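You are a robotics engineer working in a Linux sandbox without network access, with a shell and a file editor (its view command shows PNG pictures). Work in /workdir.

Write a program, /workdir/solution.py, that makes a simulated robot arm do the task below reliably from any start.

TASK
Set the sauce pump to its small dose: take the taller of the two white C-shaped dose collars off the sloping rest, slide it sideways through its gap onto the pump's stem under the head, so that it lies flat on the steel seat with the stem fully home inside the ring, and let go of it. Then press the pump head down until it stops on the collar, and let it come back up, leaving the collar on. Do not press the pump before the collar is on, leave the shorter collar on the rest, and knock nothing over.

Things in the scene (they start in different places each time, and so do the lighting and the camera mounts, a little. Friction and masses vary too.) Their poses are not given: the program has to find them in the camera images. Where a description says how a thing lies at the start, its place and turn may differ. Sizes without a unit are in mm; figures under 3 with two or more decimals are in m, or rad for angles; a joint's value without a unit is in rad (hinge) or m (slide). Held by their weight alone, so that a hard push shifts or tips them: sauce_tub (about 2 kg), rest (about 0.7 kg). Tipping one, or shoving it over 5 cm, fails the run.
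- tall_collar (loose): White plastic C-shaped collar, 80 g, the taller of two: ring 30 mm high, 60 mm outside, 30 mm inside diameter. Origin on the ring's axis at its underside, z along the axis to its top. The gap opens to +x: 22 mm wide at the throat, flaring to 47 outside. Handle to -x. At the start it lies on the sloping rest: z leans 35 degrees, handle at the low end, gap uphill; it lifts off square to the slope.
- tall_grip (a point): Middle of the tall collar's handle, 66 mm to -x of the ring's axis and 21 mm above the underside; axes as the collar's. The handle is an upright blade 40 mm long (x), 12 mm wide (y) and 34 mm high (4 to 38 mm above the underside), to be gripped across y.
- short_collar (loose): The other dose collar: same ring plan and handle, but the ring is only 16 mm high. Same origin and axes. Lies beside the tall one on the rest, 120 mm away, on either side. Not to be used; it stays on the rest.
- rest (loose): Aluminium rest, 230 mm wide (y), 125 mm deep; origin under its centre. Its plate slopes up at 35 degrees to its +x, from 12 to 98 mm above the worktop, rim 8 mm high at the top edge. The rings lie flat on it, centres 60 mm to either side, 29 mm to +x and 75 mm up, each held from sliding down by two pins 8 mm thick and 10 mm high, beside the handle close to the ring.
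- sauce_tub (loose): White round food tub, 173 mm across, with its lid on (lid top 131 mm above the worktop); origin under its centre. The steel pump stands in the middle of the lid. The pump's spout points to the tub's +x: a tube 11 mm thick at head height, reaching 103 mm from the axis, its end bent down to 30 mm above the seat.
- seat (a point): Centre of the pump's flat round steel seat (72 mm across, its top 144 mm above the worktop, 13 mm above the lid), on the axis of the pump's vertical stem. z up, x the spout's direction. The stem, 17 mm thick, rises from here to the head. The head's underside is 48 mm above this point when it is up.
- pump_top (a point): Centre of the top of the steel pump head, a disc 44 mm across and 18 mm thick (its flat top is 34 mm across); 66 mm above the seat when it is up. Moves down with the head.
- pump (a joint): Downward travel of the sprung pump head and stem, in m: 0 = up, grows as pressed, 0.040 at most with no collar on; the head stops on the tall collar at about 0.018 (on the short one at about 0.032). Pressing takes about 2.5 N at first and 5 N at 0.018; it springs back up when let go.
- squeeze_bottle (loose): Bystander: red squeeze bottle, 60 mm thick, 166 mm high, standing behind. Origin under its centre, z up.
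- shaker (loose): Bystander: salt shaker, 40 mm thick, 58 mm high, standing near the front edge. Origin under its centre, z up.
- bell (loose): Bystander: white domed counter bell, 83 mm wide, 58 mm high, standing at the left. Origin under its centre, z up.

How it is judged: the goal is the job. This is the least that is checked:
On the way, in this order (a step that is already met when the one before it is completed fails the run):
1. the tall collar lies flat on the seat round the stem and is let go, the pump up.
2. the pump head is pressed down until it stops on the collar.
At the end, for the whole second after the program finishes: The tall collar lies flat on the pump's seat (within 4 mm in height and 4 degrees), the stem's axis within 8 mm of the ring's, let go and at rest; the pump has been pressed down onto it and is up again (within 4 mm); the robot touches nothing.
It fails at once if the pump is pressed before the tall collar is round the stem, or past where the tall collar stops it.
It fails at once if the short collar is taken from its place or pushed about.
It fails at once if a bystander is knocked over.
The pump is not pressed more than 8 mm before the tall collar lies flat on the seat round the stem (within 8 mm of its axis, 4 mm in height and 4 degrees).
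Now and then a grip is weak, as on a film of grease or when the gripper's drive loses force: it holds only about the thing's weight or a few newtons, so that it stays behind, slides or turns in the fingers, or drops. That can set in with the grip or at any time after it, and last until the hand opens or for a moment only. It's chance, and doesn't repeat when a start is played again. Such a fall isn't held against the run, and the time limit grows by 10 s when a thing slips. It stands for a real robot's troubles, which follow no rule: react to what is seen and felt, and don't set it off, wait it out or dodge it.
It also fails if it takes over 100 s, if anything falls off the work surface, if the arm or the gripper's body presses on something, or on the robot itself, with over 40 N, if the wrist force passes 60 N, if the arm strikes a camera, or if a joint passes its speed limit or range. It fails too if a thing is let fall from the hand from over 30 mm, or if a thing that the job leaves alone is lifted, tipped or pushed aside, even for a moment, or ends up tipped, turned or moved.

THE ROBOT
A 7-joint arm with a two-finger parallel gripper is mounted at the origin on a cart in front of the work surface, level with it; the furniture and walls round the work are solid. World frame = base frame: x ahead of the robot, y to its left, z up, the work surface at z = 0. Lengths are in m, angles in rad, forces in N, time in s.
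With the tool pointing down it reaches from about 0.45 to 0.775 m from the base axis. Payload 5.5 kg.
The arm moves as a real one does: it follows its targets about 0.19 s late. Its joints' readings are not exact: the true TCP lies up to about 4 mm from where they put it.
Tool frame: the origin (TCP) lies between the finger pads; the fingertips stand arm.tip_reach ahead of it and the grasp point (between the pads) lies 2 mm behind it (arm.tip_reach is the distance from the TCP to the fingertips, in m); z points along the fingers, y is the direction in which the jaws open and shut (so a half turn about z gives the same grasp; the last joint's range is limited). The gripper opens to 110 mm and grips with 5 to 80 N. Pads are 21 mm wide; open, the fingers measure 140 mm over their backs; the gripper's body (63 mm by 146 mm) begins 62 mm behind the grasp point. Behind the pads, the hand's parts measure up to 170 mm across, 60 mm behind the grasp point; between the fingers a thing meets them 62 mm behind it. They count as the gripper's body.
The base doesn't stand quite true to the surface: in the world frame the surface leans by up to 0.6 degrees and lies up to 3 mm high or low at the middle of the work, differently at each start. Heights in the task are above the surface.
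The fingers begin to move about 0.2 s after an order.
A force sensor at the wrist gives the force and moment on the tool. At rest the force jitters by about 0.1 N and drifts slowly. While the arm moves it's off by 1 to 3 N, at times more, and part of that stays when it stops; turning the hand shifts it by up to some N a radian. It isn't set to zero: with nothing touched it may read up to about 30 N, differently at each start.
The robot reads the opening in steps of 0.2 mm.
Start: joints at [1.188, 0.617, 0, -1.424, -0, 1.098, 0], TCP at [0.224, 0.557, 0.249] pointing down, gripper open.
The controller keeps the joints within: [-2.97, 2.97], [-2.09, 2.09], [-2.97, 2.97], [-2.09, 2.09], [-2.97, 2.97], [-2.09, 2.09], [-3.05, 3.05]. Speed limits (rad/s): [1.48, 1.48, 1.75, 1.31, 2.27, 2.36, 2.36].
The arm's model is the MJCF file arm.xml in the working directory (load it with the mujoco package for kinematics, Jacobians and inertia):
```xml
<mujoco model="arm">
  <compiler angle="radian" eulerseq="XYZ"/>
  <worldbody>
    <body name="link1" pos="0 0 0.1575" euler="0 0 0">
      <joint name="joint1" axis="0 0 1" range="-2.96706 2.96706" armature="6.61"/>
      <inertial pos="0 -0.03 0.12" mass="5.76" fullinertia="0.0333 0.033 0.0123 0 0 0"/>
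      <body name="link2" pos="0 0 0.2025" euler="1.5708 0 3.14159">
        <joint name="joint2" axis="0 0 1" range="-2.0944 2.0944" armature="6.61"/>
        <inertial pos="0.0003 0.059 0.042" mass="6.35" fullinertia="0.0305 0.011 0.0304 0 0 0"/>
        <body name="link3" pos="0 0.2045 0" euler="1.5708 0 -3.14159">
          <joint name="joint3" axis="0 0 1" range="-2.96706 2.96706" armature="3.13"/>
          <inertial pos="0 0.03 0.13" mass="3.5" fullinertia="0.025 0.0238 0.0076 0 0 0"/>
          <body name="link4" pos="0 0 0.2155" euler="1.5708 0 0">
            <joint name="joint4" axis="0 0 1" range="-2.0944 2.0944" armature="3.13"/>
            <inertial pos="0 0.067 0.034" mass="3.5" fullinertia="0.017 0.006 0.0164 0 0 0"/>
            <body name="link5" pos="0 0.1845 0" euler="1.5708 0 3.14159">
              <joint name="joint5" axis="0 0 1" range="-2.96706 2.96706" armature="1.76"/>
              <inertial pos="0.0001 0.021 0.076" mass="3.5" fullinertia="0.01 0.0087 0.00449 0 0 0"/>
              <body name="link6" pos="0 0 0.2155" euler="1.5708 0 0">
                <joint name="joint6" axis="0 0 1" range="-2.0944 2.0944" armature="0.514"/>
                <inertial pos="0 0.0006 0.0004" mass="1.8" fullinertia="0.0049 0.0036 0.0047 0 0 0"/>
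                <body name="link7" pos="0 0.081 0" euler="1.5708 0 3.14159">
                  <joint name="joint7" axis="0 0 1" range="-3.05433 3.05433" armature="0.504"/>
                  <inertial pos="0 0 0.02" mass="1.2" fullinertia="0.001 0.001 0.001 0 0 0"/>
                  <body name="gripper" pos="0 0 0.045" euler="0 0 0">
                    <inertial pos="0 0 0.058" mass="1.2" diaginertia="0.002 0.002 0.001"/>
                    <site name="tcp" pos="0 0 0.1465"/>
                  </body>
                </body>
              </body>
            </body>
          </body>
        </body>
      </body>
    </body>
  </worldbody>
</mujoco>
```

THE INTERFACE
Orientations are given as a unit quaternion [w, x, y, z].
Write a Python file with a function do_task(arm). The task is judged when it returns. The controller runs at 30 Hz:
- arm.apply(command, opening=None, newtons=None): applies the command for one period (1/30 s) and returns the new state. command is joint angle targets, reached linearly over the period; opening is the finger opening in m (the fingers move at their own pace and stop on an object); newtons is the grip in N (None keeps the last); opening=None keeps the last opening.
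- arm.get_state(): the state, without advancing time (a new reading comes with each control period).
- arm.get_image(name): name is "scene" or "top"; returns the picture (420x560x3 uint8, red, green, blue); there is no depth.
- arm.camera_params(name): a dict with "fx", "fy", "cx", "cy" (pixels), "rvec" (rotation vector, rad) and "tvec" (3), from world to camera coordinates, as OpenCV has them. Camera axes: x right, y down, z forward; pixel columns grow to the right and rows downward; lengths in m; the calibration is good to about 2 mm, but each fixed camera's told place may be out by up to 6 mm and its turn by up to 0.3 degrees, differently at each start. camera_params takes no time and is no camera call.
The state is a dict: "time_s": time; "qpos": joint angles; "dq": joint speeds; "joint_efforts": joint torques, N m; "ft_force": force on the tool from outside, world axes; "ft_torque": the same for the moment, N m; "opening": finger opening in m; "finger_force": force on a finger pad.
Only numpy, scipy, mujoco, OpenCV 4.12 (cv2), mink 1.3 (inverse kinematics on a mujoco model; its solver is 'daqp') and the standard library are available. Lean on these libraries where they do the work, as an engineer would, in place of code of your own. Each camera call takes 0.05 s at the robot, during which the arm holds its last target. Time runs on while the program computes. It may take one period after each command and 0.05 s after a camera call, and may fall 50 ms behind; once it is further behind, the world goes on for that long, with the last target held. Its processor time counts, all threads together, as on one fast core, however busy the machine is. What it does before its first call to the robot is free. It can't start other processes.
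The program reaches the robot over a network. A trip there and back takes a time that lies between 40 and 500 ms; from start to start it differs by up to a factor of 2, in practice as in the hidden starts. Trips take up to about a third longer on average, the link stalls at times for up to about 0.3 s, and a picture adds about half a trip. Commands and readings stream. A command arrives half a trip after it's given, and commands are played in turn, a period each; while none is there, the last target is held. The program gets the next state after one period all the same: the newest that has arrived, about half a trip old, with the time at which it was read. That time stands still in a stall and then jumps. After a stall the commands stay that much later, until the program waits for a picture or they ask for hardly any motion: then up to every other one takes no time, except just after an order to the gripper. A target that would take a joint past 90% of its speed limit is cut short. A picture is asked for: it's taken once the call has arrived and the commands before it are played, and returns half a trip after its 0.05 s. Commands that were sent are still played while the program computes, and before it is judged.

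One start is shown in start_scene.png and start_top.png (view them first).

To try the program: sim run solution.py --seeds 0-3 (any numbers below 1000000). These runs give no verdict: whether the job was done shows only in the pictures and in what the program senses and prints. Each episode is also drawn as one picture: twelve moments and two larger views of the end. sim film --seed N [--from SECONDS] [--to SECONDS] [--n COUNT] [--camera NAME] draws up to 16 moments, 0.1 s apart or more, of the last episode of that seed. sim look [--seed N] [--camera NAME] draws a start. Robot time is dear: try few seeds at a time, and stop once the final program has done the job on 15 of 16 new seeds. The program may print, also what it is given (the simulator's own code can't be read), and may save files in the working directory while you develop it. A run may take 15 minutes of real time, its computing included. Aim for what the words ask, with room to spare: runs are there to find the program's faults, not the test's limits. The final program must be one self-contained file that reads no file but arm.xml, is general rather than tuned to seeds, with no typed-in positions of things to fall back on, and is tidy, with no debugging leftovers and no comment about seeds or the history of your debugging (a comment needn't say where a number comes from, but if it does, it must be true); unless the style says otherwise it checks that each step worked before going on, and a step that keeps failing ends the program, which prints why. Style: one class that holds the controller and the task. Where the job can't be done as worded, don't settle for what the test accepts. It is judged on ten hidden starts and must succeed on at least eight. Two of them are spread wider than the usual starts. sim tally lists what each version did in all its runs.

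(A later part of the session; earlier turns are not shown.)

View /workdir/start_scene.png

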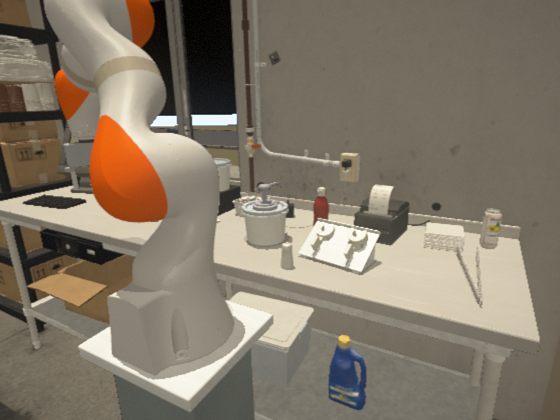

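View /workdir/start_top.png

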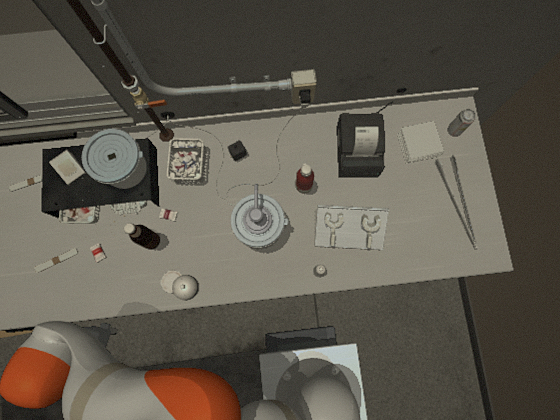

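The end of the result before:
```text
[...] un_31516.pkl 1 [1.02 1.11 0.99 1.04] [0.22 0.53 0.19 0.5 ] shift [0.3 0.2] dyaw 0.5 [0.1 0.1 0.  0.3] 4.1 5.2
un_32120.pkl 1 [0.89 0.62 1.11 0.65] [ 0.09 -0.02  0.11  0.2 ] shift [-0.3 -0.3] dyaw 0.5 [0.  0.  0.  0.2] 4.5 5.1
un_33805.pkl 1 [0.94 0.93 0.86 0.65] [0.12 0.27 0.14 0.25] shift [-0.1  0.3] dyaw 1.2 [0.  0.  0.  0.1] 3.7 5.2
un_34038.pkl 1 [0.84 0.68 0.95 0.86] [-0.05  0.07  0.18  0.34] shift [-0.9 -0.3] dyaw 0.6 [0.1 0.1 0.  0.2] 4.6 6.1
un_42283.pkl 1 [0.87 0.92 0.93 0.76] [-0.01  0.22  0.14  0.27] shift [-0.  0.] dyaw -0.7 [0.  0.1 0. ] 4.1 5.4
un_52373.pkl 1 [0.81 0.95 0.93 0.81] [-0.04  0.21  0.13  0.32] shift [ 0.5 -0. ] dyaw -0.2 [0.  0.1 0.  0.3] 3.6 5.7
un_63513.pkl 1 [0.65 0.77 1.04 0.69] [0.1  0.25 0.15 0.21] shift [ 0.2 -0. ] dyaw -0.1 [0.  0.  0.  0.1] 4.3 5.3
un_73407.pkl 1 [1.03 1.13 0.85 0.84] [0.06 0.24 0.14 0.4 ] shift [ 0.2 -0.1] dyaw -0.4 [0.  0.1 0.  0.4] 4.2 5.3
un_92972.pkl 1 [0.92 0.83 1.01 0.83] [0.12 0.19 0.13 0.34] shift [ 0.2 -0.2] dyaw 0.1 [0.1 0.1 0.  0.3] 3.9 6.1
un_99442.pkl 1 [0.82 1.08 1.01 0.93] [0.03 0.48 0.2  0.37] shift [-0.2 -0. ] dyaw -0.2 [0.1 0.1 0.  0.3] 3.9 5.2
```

```bash
cd /workdir && cat > dev/t27.py <<'E'
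from t21 import *
import prev
rows=[]
for f,D in starts():
    if not any(k in f for k in sys.argv[1:]): continue
    r=[]
    for M in (prev,S):
        t=M.PumpTask(Fake(D));t.survey();t.put_rest(t.standing('rest'));top,scene=t.first.values();G=['rest','tall','short']
        r.append(draw(t,top,G,6,42));print(f,[round(t.match(top,t.edges('top',g),np.eye(4)),2) for g in (G,G[1:])])
    rows.append(np.hstack(r+[draw(t,scene,G,6,42)]))
cv2.imwrite('/tmp/a.png',np.vstack(rows))
E
python dev/t27.py 689388 379999 439102
```

View /tmp/a.png

```text
data/cap_1799216750.549_379999.pkl [0.7, 0.76]
data/cap_1799216750.549_379999.pkl [0.79, 0.94]
data/cap_1799225465.664_439102.pkl [0.58, 0.52]
data/cap_1799225465.664_439102.pkl [0.71, 0.79]
data/cap_1799225495.010_689388.pkl [0.69, 0.65]
data/cap_1799225495.010_689388.pkl [0.68, 0.44]
```

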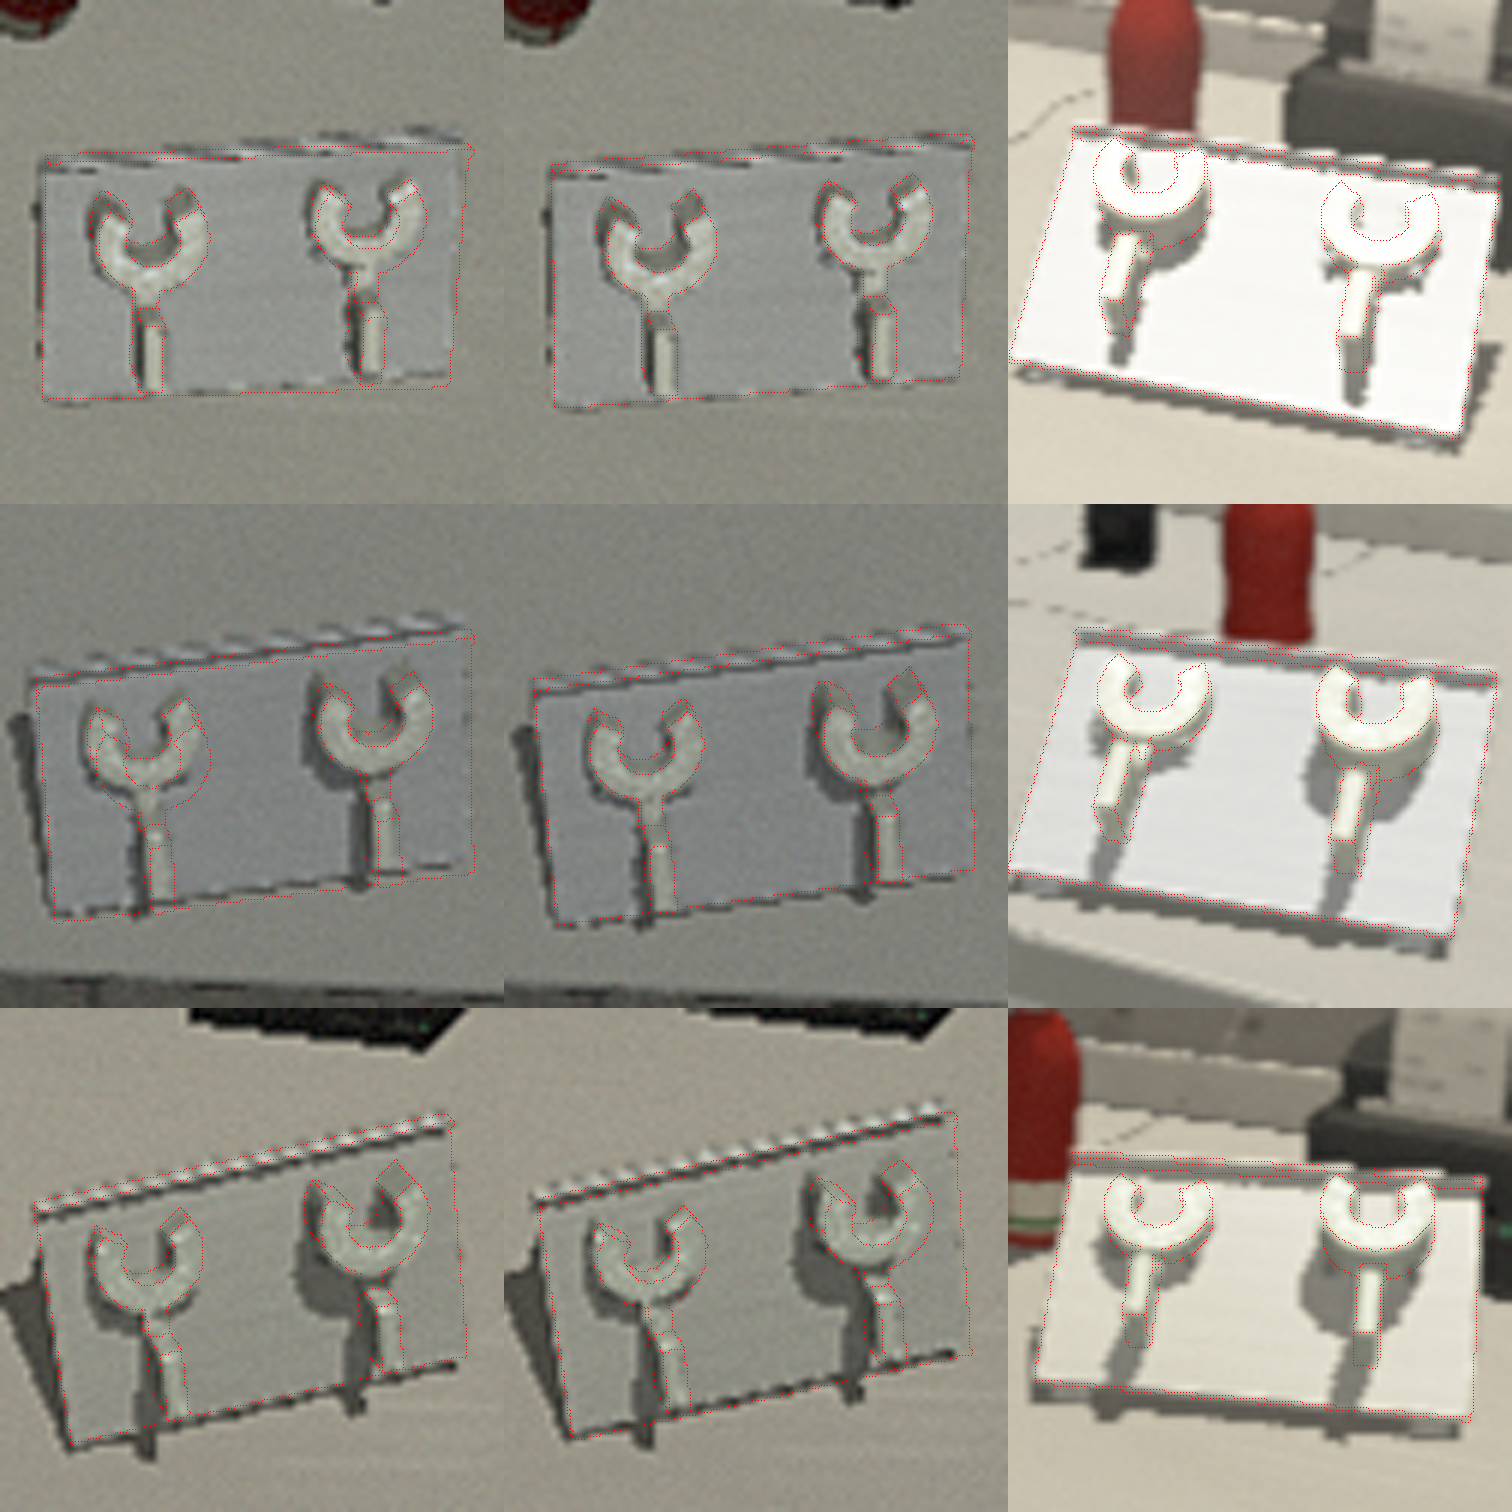

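```bash
cd /workdir && cp solution.py dev/prev2.py && cat > /tmp/e.py <<'E'
import sys;sys.path.insert(0,'dev')
from ed import Ed
with Ed() as rep:
    a=open('solution.py').read()
    old=a[a.index('    def find_rest(self'):a.index('    def follow_tub(')]
    rep(old,'''    def find_rest(self, top, scene):
        """Find the rest, and tell the collars apart by where their upper edges lie."""
        groups, views = ["rest", "tall", "short"], (top, scene)
        frames = [pose(MIDDLE, yaw * Z) for yaw in np.radians(np.arange(-75, 76, 5))]
        rough = self.search(top, groups, self.put_rest, frames, self.within_reach(top, 0.07))[0][1]
        fits = []
        for self.side in (1, -1):
            T = self.align_rest(views, rough, np.radians(np.linspace(-6, 6, 9)))[1]
            score, T, motions = self.align_rest(views, T, np.radians(np.linspace(-1, 1, 5)))
            self.put_rest(T)
            for view, motion in zip(views, motions):
                edges = self.edges(view.camera, ["tall", "short"])
                upper = transform(np.linalg.inv(self.slot(T, 0)), edges.points)[:, 2] > 0.012
                tops = self.weighed(edges.points[upper], edges.weights[upper])
                score += self.refine([(view, tops)], self.across(view, motion), 2)[1]
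            fits.append((score, self.side, T))
        score, self.side, T = max(fits, key=lambda fit: fit[0])
        self.dbg=[f[0] for f in fits]
        if score < 4 * MATCH:
            raise RuntimeError("the rest is not to be seen")
        self.put_rest(T)
        self.xy["rest"][:], self.yaw["rest"] = T[:2, 3], heading(T[:3, 0])

    def align_rest(self, views, rest, yaws):
        """Turn the rest by the yaw that suits both pictures, and place it by the collars in the top one.

        Returns the match, the frame, and the motion that is left to fit each picture."""
        self.put_rest(rest)
        edges = self.edges("top", ["tall", "short"]), self.edges("scene", ["rest", "tall", "short"])
        fits = []
        for yaw in yaws:
            turn = turn_about(rest[:3, 3], yaw * Z)
            turned = [self.weighed(transform(turn, e.points), e.weights) for e in edges]
            motions, scores = zip(*map(self.slide, views, turned, (4, 8)))
            shift = motions[0][:3, 3] * (1, 1, 0)
            fits.append((sum(scores), shifted(turn @ rest, shift), [shifted(M, -shift) for M in motions]))
        return max(fits, key=lambda fit: fit[0])

''')
E
python /tmp/e.py; cat > dev/t26.py <<'E'
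from t21 import *
import prev,prev2
np.set_printoptions(suppress=True,linewidth=220,legacy='1.25')
M=[]
for f,D in starts():
    O=[m.PumpTask(Fake(D)) for m in (prev,prev2)]
    for o in O: o.survey()
    t=S.PumpTask(Fake(D));t.survey()
    d=np.array(t.dbg);res=lambda t:np.round([np.abs(t.project(s.camera,S.transform(s.frame(),s.anchor))-s.pixel).max() for s in t.sightings],1)
    sh=np.array([np.r_[(t.estimate-o.estimate)[22:24]*1000,np.degrees(t.yaw['rest']-o.yaw['rest']),t.side-o.side] for o in O]).round(1);M.append(abs(d[0]-d[1]))
    if abs(sh).max()>1.1 or M[-1]<.55: print(f[-12:],d.round(2),*sh,res(t))
print(len(M),np.sort(M)[:5].round(2),np.median(M))
E
python dev/t26.py
```

```text
9_379999.pkl [3.56 2.61] [2.3 0.6 2.6 0. ] [ 0.2 -0.1  0.   0. ] [0.1 0.1 0.  0.2]
3_523120.pkl [2.4  3.49] [6.5 3.3 3.  0. ] [ 0.1 -0.4 -0.5  0. ] [0. 0. 0. 0.]
4_439102.pkl [2.42 3.57] [10.1  2.7  1.  -2. ] [0.1 0.  0.  0. ] [0.1 0.1 0.  0.1]
0_689388.pkl [2.43 3.25] [-0.5 -0.  -0.3  0. ] [3.6 1.6 0.  0. ] [0.  0.1 0.  0.1]
un_32120.pkl [2.73 3.14] [-0.5 -0.2  0.5  0. ] [-0.2  0.1  0.   0. ] [0.  0.1 0.  0.2]
68 [0.41 0.59 0.71 0.73 0.74] 0.9664124846458435
```

```bash
cd /workdir && sed -i '/self.dbg=/d' solution.py && cat > /tmp/e.py <<'E'
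import sys;sys.path.insert(0,'dev')
from ed import Ed
with Ed() as rep:
    rep('''            fits.append((sum(scores), shifted(turn @ rest, shift), [shifted(M, -shift) for M in motions]))
''','''            left = [shifted(motion, -shift) for motion in motions]
            fits.append((sum(scores), shifted(turn @ rest, shift), left))
''')
    rep('''"""Turn the rest by the yaw that suits both pictures, and place it by the collars in the top one.
''','''"""Turn the rest by the yaw that suits both pictures; place it by the top one.
''')
E
python /tmp/e.py; awk 'length>105' solution.py; grep -n dbg solution.py; cat solution.py dev/wrap.py > dev/try.py; sim run dev/try.py --seeds 101,206,208
```

```text
seed 101: ran (67.49 s, 1.78 s of it while the program computed)
  peaks (forces smoothed over 0.04 s; joint_speed as a share of its limit): {'wrist_N': 18.75, 'joint_speed': 0.77}
  printed:
      1.5 s  the tall collar is the right one
      6.2 s    [plan_pick] lean -0 at [ 0.558 -0.337] tub [0.476 0.225]
     16.5 s  the pads press with 6 N and carry 0.4 N; putting the collar back
     19.8 s    [take_hold] False carried [ 0.39  0.2  -0.18]
     24.2 s    [take_hold] True carried [0.06 0.24 1.08]
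     28.8 s    [see_grip] [0. 0. 0.] [0. 0. 0.] [0.51]
     44.6 s    [feel] [-0.2 -0.3  3.1] short by [-0.   0.   1.4]
     44.6 s    [slide_on] True yaw 94 pitch 0
     50.5 s    [locate_collar] [473.1 223.6 141.2] [-0.2  0.1 92.7] rel [-1.5  1.6  0. ] [-0.  -0.  -1.4] [0.69]
     50.5 s  the collar is on the seat
     56.2 s    [feel] [-0.7 -0.4  2.6] short by [0.  0.  6.5]
     62.1 s    [feel] [-1.2 -0.7  5.3] short by [ 0.1 -0.   1.5]
     65.5 s  the head stopped after 18.0 mm and is up again
    data/run_52373.pkl [('tt', 0.0, -0.0), ('sr', -0.0, 0.0), ('tt', 0.0, 0.0), ('st', 0.0, -0.4), ('th', -0.0, -0.0), ('sh', 0.3, 0.1), ('sh', -0.3, 0.0)]
    WEAK 14.6 20.7 178
seed 206: ran (55.48 s, 1.68 s of it while the program computed)
  peaks (forces smoothed over 0.04 s; joint_speed as a share of its limit): {'wrist_N': 14.91, 'joint_speed': 0.77}
  printed:
      1.1 s  the tall collar is the right one
      5.4 s    [plan_pick] lean -0 at [ 0.648 -0.281] tub [0.578 0.242]
     13.8 s  the fingers have no firm hold of the collar
     13.8 s    [take_hold] False carried [ 0.09  0.25 -1.13]
     17.6 s    [take_hold] True carried [-0.03  0.01  0.84]
     22.2 s    [see_grip] [-4.1 -0.   2.6] [ 0.   0.2 -0. ] [0.99]
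     34.7 s    [feel] [-0.6 -0.8  4.2] short by [-0.  -0.   3.1]
     34.7 s    [slide_on] True yaw 91 pitch 0
     39.9 s    [locate_collar] [576.8 240.2 142.1] [ 0.   0.  90.6] rel [-1.6  0.9  0. ] [-0.  -0.  -0.8] [0.76]
     39.9 s  the collar is on the seat
     44.6 s    [feel] [-0.5 -0.3  2.6] short by [0.  0.  7.4]
     50.4 s    [feel] [-1.2 -0.7  4.3] short by [ 0.1 -0.   1.5]
     53.8 s  the head stopped after 18.0 mm and is up again
    data/run_22591.pkl [('tt', 0.0, 0.0), ('sr', -0.0, -0.1), ('tt', -0.0, 0.0), ('st', 0.1, -0.1), ('th', -0.0, -0.1), ('sh', 0.1, -0.0), ('sh', -0.1, 0.1)]
    WEAK 13.9 14.5 21
seed 208: ran (54.64 s, 1.56 s of it while the program computed)
  peaks (forces smoothed over 0.04 s; joint_speed as a share of its limit): {'wrist_N': 19.62, 'joint_speed': 0.77}
  printed:
      1.4 s  the tall collar is the right one
      6.3 s    [plan_pick] lean -0 at [ 0.626 -0.32 ] tub [0.524 0.104]
     15.8 s    [take_hold] True carried [-0.39 -0.02  0.56]
     20.4 s    [see_grip] [0. 0. 0.] [0. 0. 0.] [0.76]
     33.0 s    [feel] [-1.9 -1.1  8.7] short by [ 0.  -0.   5.4]
     33.0 s    [slide_on] True yaw 88 pitch 0
     39.0 s    [locate_collar] [523.1 102.2 143.9] [ 0.1 -0.  85.2] rel [-1.4 -0.3  0. ] [ 0.  -0.  -2.9] [0.74]
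     39.0 s  the collar is on the seat
     43.8 s    [feel] [-0.9 -0.3  2.3] short by [0.  0.  8.9]
     49.5 s    [feel] [-1.6 -0.1  5.5] short by [0.  0.  1.4]
     52.8 s  the head stopped after 18.1 mm and is up again
    data/run_97244.pkl [('tt', 0.0, 0.0), ('sr', 0.0, -0.0), ('tt', -0.0, 0.0), ('st', 0.2, 0.0), ('th', 0.1, -0.1), ('sh', 0.2, -0.1), ('sh', -0.4, 0.2)]
seed 101 drawn, picture: /workdir/pics/film_109_101.png
seed 206 drawn, picture: /workdir/pics/film_109_206.png
seed 208 drawn, picture: /workdir/pics/film_109_208.png
3 run
```

```bash
cd /workdir && printf 'def do_task(arm):\n    print(arm.camera_params("top")["tvec"])\n' > /tmp/id.py && cp /tmp/id.py dev/id.py && sim run dev/id.py --seeds 209-211 | grep -v peaks; python -c "
import pickle,glob;print(pickle.load(open(glob.glob('data/*439102*')[0],'rb'))['top_p']['tvec'])"
```

```text
seed 209: ran (1.3 s)
  printed:
    [0.02540755 0.6016749  1.31795126]
seed 210: ran (1.3 s)
  printed:
    [0.06616312 0.56284412 1.35235269]
seed 211: ran (1.3 s)
  printed:
    [0.06914386 0.58088368 1.35491784]
3 run
[0.02540755 0.6016749  1.31795126]
```

```bash
cd /workdir && sim run dev/try.py --seeds 209
```

```bash
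cd /workdir && md5sum solution.py && sim run solution.py --seeds 300-303
```

```text
seed 209: ran (47.44 s, 1.65 s of it while the program computed)
  peaks (forces smoothed over 0.04 s; joint_speed as a share of its limit): {'wrist_N': 23.95, 'joint_speed': 0.77}
  printed:
      0.8 s  the tall collar is the right one
      5.1 s    [plan_pick] lean 32 at [ 0.474 -0.182] tub [0.457 0.137]
     13.6 s    [take_hold] True carried [-0.03  0.02  1.08]
     17.7 s    [see_grip] [-0.  0.  0.] [0. 0. 0.] [0.43, 0.43, 0.44, 0.38, 0.42]
     29.4 s    [feel] [ 0.1 -0.4  3.3] short by [-0.  -0.   2.6]
     29.4 s    [slide_on] True yaw 91 pitch 0
     34.3 s    [locate_collar] [455.6 136.5 144.5] [ 0.   0.  90.6] rel [-0.5 -0.1 -0. ] [0. 0. 0.] [0.52]
     34.3 s  the collar is on the seat
     38.3 s    [feel] [-0.7 -0.3  2.7] short by [0.  0.  8.7]
     42.6 s    [feel] [-2.  -0.5  6.7] short by [-0.1 -0.   1.4]
     45.8 s  the head stopped after 18.1 mm and is up again
    data/run_54075.pkl [('tt', -0.1, 0.0), ('sr', 0.1, 0.0), ('tt', -0.0, 0.0), ('st', 0.1, 0.0), ('th', 0.1, -0.1), ('sh', 0.2, -0.0), ('sh', -0.3, 0.0)]
seed 209 drawn, picture: /workdir/pics/film_113_209.png
1 run
```

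```text
b406f8f8e879cc4f5260e5ced05de616  solution.py
seed 300: ran (49.13 s, 1.53 s of it while the program computed)
  peaks (forces smoothed over 0.04 s; joint_speed as a share of its limit): {'wrist_N': 15.44, 'joint_speed': 0.77}
  printed:
      1.1 s  the tall collar is the right one
     34.6 s  the collar is on the seat
     47.4 s  the head stopped after 17.5 mm and is up again
seed 301: ran (48.55 s, 1.69 s of it while the program computed)
  peaks (forces smoothed over 0.04 s; joint_speed as a share of its limit): {'wrist_N': 20.61, 'joint_speed': 0.77}
  printed:
      1.2 s  the tall collar is the right one
     34.4 s  the collar is on the seat
     46.9 s  the head stopped after 18.0 mm and is up again
seed 302: ran (59.4 s, 1.61 s of it while the program computed)
  peaks (forces smoothed over 0.04 s; joint_speed as a share of its limit): {'wrist_N': 13.51, 'joint_speed': 0.77}
  printed:
      1.3 s  the tall collar is the right one
     14.7 s  the pads press with 7 N and carry 0.4 N; putting the collar back
     43.7 s  the collar is on the seat
     57.6 s  the head stopped after 18.0 mm and is up again
seed 303: ran (56.29 s, 1.68 s of it while the program computed)
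  peaks (forces smoothed over 0.04 s; joint_speed as a share of its limit): {'wrist_N': 16.91, 'joint_speed': 0.77}
  printed:
      1.4 s  the tall collar is the left one
     40.5 s  the collar is on the seat
     54.5 s  the head stopped after 18.0 mm and is up again
seed 300 drawn, picture: /workdir/pics/film_117_300.png
seed 301 drawn, picture: /workdir/pics/film_117_301.png
seed 302 drawn, picture: /workdir/pics/film_117_302.png
seed 303 drawn, picture: /workdir/pics/film_117_303.png
4 run
```

```bash
cd /workdir && sim run solution.py --seeds 304-307
```

View /workdir/pics/film_117_300.png

```text
seed 304: ran (54.46 s, 1.93 s of it while the program computed)
  peaks (forces smoothed over 0.04 s; joint_speed as a share of its limit): {'wrist_N': 17.85, 'joint_speed': 0.77}
  printed:
      1.3 s  the tall collar is the left one
     38.5 s  the collar is on the seat
     52.5 s  the head stopped after 18.0 mm and is up again
seed 305: ran (55.09 s, 1.46 s of it while the program computed)
  peaks (forces smoothed over 0.04 s; joint_speed as a share of its limit): {'wrist_N': 15.2, 'joint_speed': 0.76}
  printed:
      1.4 s  the tall collar is the right one
     38.8 s  the collar is on the seat
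     53.2 s  the head stopped after 18.0 mm and is up again
seed 306: ran (49.07 s, 1.72 s of it while the program computed)
  peaks (forces smoothed over 0.04 s; joint_speed as a share of its limit): {'wrist_N': 15.68, 'joint_speed': 0.77}
  printed:
      1.2 s  the tall collar is the left one
     34.5 s  the collar is on the seat
     47.3 s  the head stopped after 18.1 mm and is up again
seed 307: ran (54.72 s, 1.54 s of it while the program computed)
  peaks (forces smoothed over 0.04 s; joint_speed as a share of its limit): {'wrist_N': 19.56, 'joint_speed': 0.77}
  printed:
      1.5 s  the tall collar is the left one
     19.7 s  the collar has turned 0 degrees and slid 8 mm in the fingers
     38.7 s  the collar is on the seat
     52.8 s  the head stopped after 18.1 mm and is up again
seed 304 drawn, picture: /workdir/pics/film_121_304.png
seed 305 drawn, picture: /workdir/pics/film_121_305.png
seed 306 drawn, picture: /workdir/pics/film_121_306.png
seed 307 drawn, picture: /workdir/pics/film_121_307.png
4 run
```

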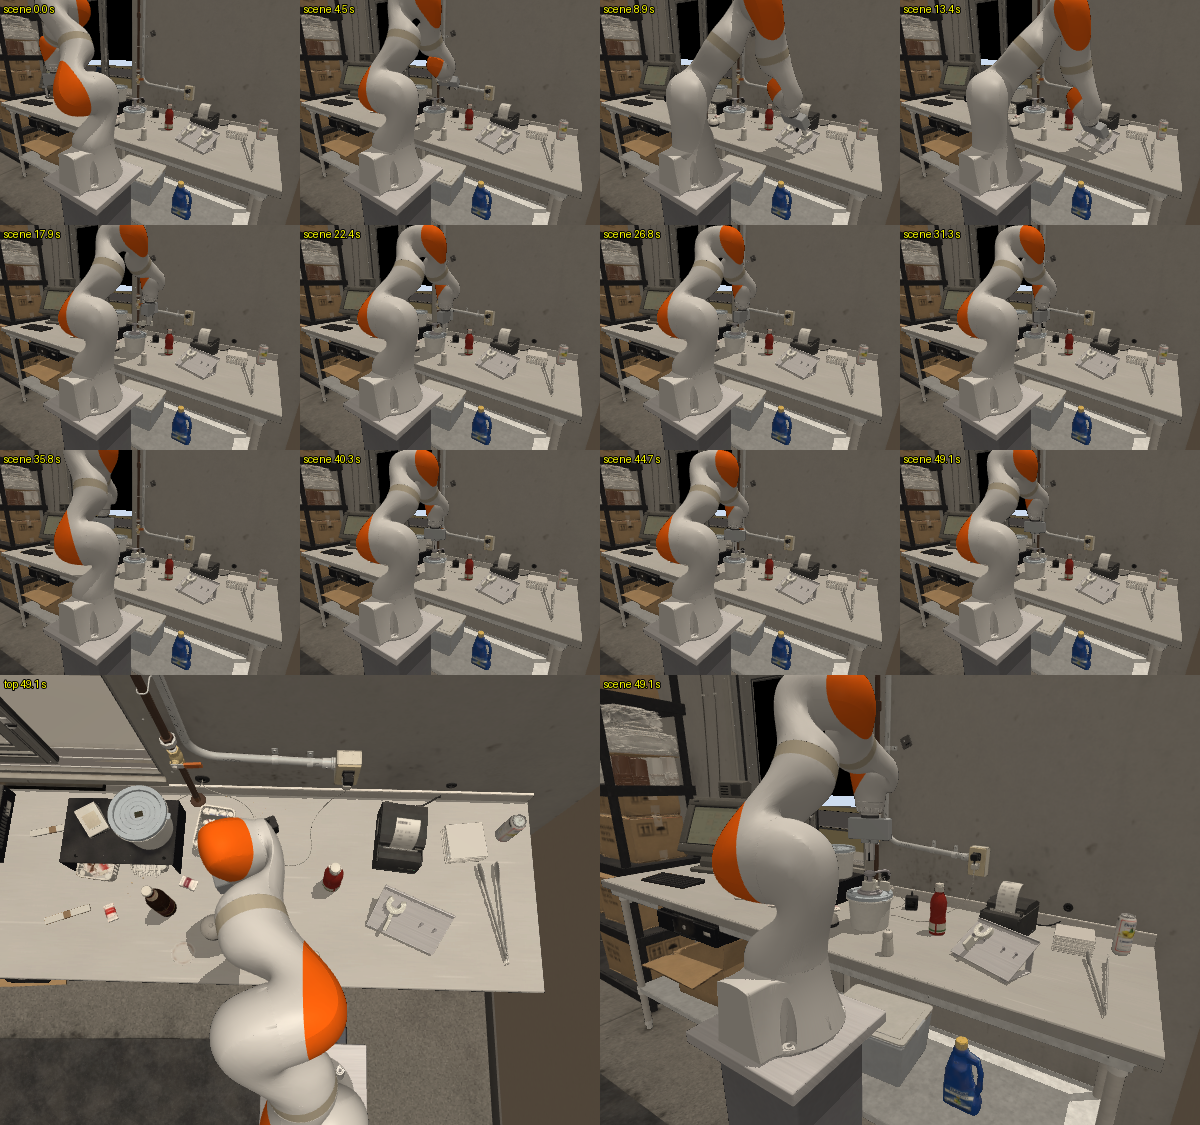

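```bash
cd /workdir && sim run solution.py --seeds 308-311
```

```text
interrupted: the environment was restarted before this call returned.
```

Call bash:
```json
{"restart": true}
```

```bash
cd /workdir && md5sum solution.py && ls -t pics | head -8; timeout 30 sim tally | tail -30; pgrep -af "sim run"
```

```text
b406f8f8e879cc4f5260e5ced05de616  solution.py
film_121_307.png
film_121_306.png
film_121_305.png
film_121_304.png
film_117_303.png
film_117_302.png
film_117_301.png
film_117_300.png
versions 1-13: 88 runs
version 14, dev/try.py: 2 runs, on seeds 33,35; peak wrist force 6 N, highest fall 879 mm, largest shift of a thing to be left alone 0 mm
version 15, dev/try2.py: 3 runs, on seeds 4,34,39; peak wrist force 18 N, highest fall 83 mm, largest shift of a thing to be left alone 1 mm
version 16, dev/try.py: 1 runs, on seeds 33; peak wrist force 4 N, highest fall 38 mm, largest shift of a thing to be left alone 0 mm
version 17, dev/try2.py: 3 runs, on seeds 4,21,39; peak wrist force 6 N, highest fall 81 mm, largest shift of a thing to be left alone 7 mm
version 18, dev/try2.py: 2 runs, on seeds 4,21; peak wrist force 38 N, highest fall 60 mm, largest shift of a thing to be left alone 0 mm
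version 19, dev/try.py: 1 runs, on seeds 31; peak wrist force 14 N, highest fall 0 mm, largest shift of a thing to be left alone 0 mm
version 20, dev/try2.py: 1 runs, on seeds 36; peak wrist force 17 N, highest fall 0 mm, largest shift of a thing to be left alone 0 mm
version 21, solution.py: 4 runs, on seeds 100-103; peak wrist force 17 N, highest fall 0 mm, largest shift of a thing to be left alone 1 mm
version 22, dev/try.py: 1 runs, on seeds 101; peak wrist force 4 N, highest fall 0 mm, largest shift of a thing to be left alone 1 mm
version 23, dev/try.py: 4 runs, on seeds 101,206,208-209; peak wrist force 24 N, highest fall 0 mm, largest shift of a thing to be left alone 2 mm
version 24, dev/id.py: 3 runs, on seeds 209-211; peak wrist force 0 N, highest fall 0 mm, largest shift of a thing to be left alone 0 mm
version 25, solution.py as it stands: 12 runs, on seeds 300-311; peak wrist force 21 N, highest fall 0 mm, largest shift of a thing to be left alone 1 mm
```

```bash
cd /workdir && grep -l "seed 308" /tmp/bash_jobs.*/*/stdout 2>/dev/null | xargs -r cat; timeout 300 sim run solution.py --seeds 312-315
```

```text
seed 312: ran (55.18 s, 1.66 s of it while the program computed)
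  peaks (forces smoothed over 0.04 s; joint_speed as a share of its limit): {'wrist_N': 18.44, 'joint_speed': 0.74}
  printed:
      1.4 s  the tall collar is the left one
     39.1 s  the collar is on the seat
     53.4 s  the head stopped after 18.0 mm and is up again
seed 313: ran (48.44 s, 1.58 s of it while the program computed)
  peaks (forces smoothed over 0.04 s; joint_speed as a share of its limit): {'wrist_N': 14.61, 'joint_speed': 0.77}
  printed:
      1.1 s  the tall collar is the right one
     33.6 s  the collar is on the seat
     46.6 s  the head stopped after 18.1 mm and is up again
seed 314: ran (55.33 s, 1.69 s of it while the program computed)
  peaks (forces smoothed over 0.04 s; joint_speed as a share of its limit): {'wrist_N': 15.61, 'joint_speed': 0.78}
  printed:
      1.3 s  the tall collar is the right one
     39.8 s  the collar is on the seat
     53.4 s  the head stopped after 18.0 mm and is up again
seed 315: ran (57.94 s, 1.43 s of it while the program computed)
  peaks (forces smoothed over 0.04 s; joint_speed as a share of its limit): {'wrist_N': 15.39, 'joint_speed': 0.77}
  printed:
      1.4 s  the tall collar is the right one
     41.1 s  the collar is on the seat
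     56.1 s  the head stopped after 18.0 mm and is up again
seed 312 drawn, picture: /workdir/pics/film_129_312.png
seed 313 drawn, picture: /workdir/pics/film_129_313.png
seed 314 drawn, picture: /workdir/pics/film_129_314.png
seed 315 drawn, picture: /workdir/pics/film_129_315.png
4 run
```

```bash
cd /workdir && timeout 320 sim run solution.py --seeds 308-311; timeout 20 sim tally | tail -2; md5sum solution.py; grep -n -i -E "dbg|debug|pickle|todo|open\(" solution.py
```

View /workdir/pics/film_129_315.png

```text
seed 308: ran (56.31 s, 1.39 s of it while the program computed)
  peaks (forces smoothed over 0.04 s; joint_speed as a share of its limit): {'wrist_N': 17.8, 'joint_speed': 0.77}
  printed:
      1.5 s  the tall collar is the right one
     40.2 s  the collar is on the seat
     54.5 s  the head stopped after 18.0 mm and is up again
seed 309: ran (48.79 s, 1.79 s of it while the program computed)
  peaks (forces smoothed over 0.04 s; joint_speed as a share of its limit): {'wrist_N': 16.58, 'joint_speed': 0.77}
  printed:
      1.0 s  the tall collar is the right one
     34.5 s  the collar is on the seat
     47.1 s  the head stopped after 17.9 mm and is up again
seed 310: ran (54.83 s, 1.78 s of it while the program computed)
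  peaks (forces smoothed over 0.04 s; joint_speed as a share of its limit): {'wrist_N': 19.51, 'joint_speed': 0.75}
  printed:
      1.6 s  the tall collar is the left one
     38.9 s  the collar is on the seat
     53.0 s  the head stopped after 18.0 mm and is up again
seed 311: ran (48.59 s, 1.68 s of it while the program computed)
  peaks (forces smoothed over 0.04 s; joint_speed as a share of its limit): {'wrist_N': 17.37, 'joint_speed': 0.76}
  printed:
      1.2 s  the tall collar is the left one
     34.5 s  the collar is on the seat
     46.9 s  the head stopped after 18.0 mm and is up again
seed 308 drawn, picture: /workdir/pics/film_133_308.png
seed 309 drawn, picture: /workdir/pics/film_133_309.png
seed 310 drawn, picture: /workdir/pics/film_133_310.png
seed 311 drawn, picture: /workdir/pics/film_133_311.png
4 run
version 24, dev/id.py: 3 runs, on seeds 209-211; peak wrist force 0 N, highest fall 0 mm, largest shift of a thing to be left alone 0 mm
version 25, solution.py as it stands: 20 runs, on seeds 300-315; peak wrist force 21 N, highest fall 1 mm, largest shift of a thing to be left alone 1 mm
b406f8f8e879cc4f5260e5ced05de616  solution.py
```

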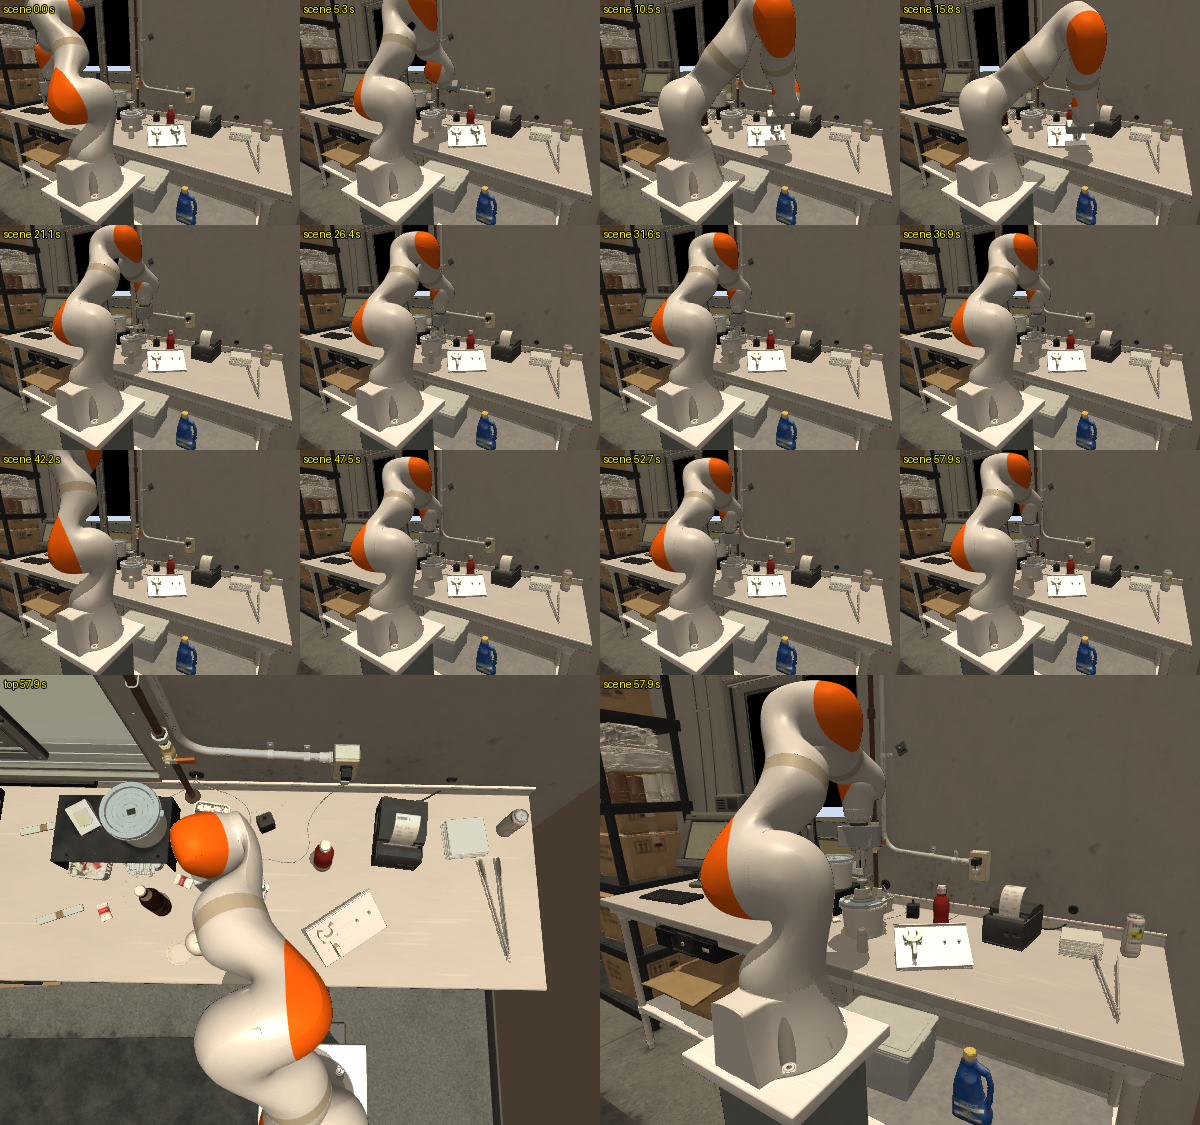

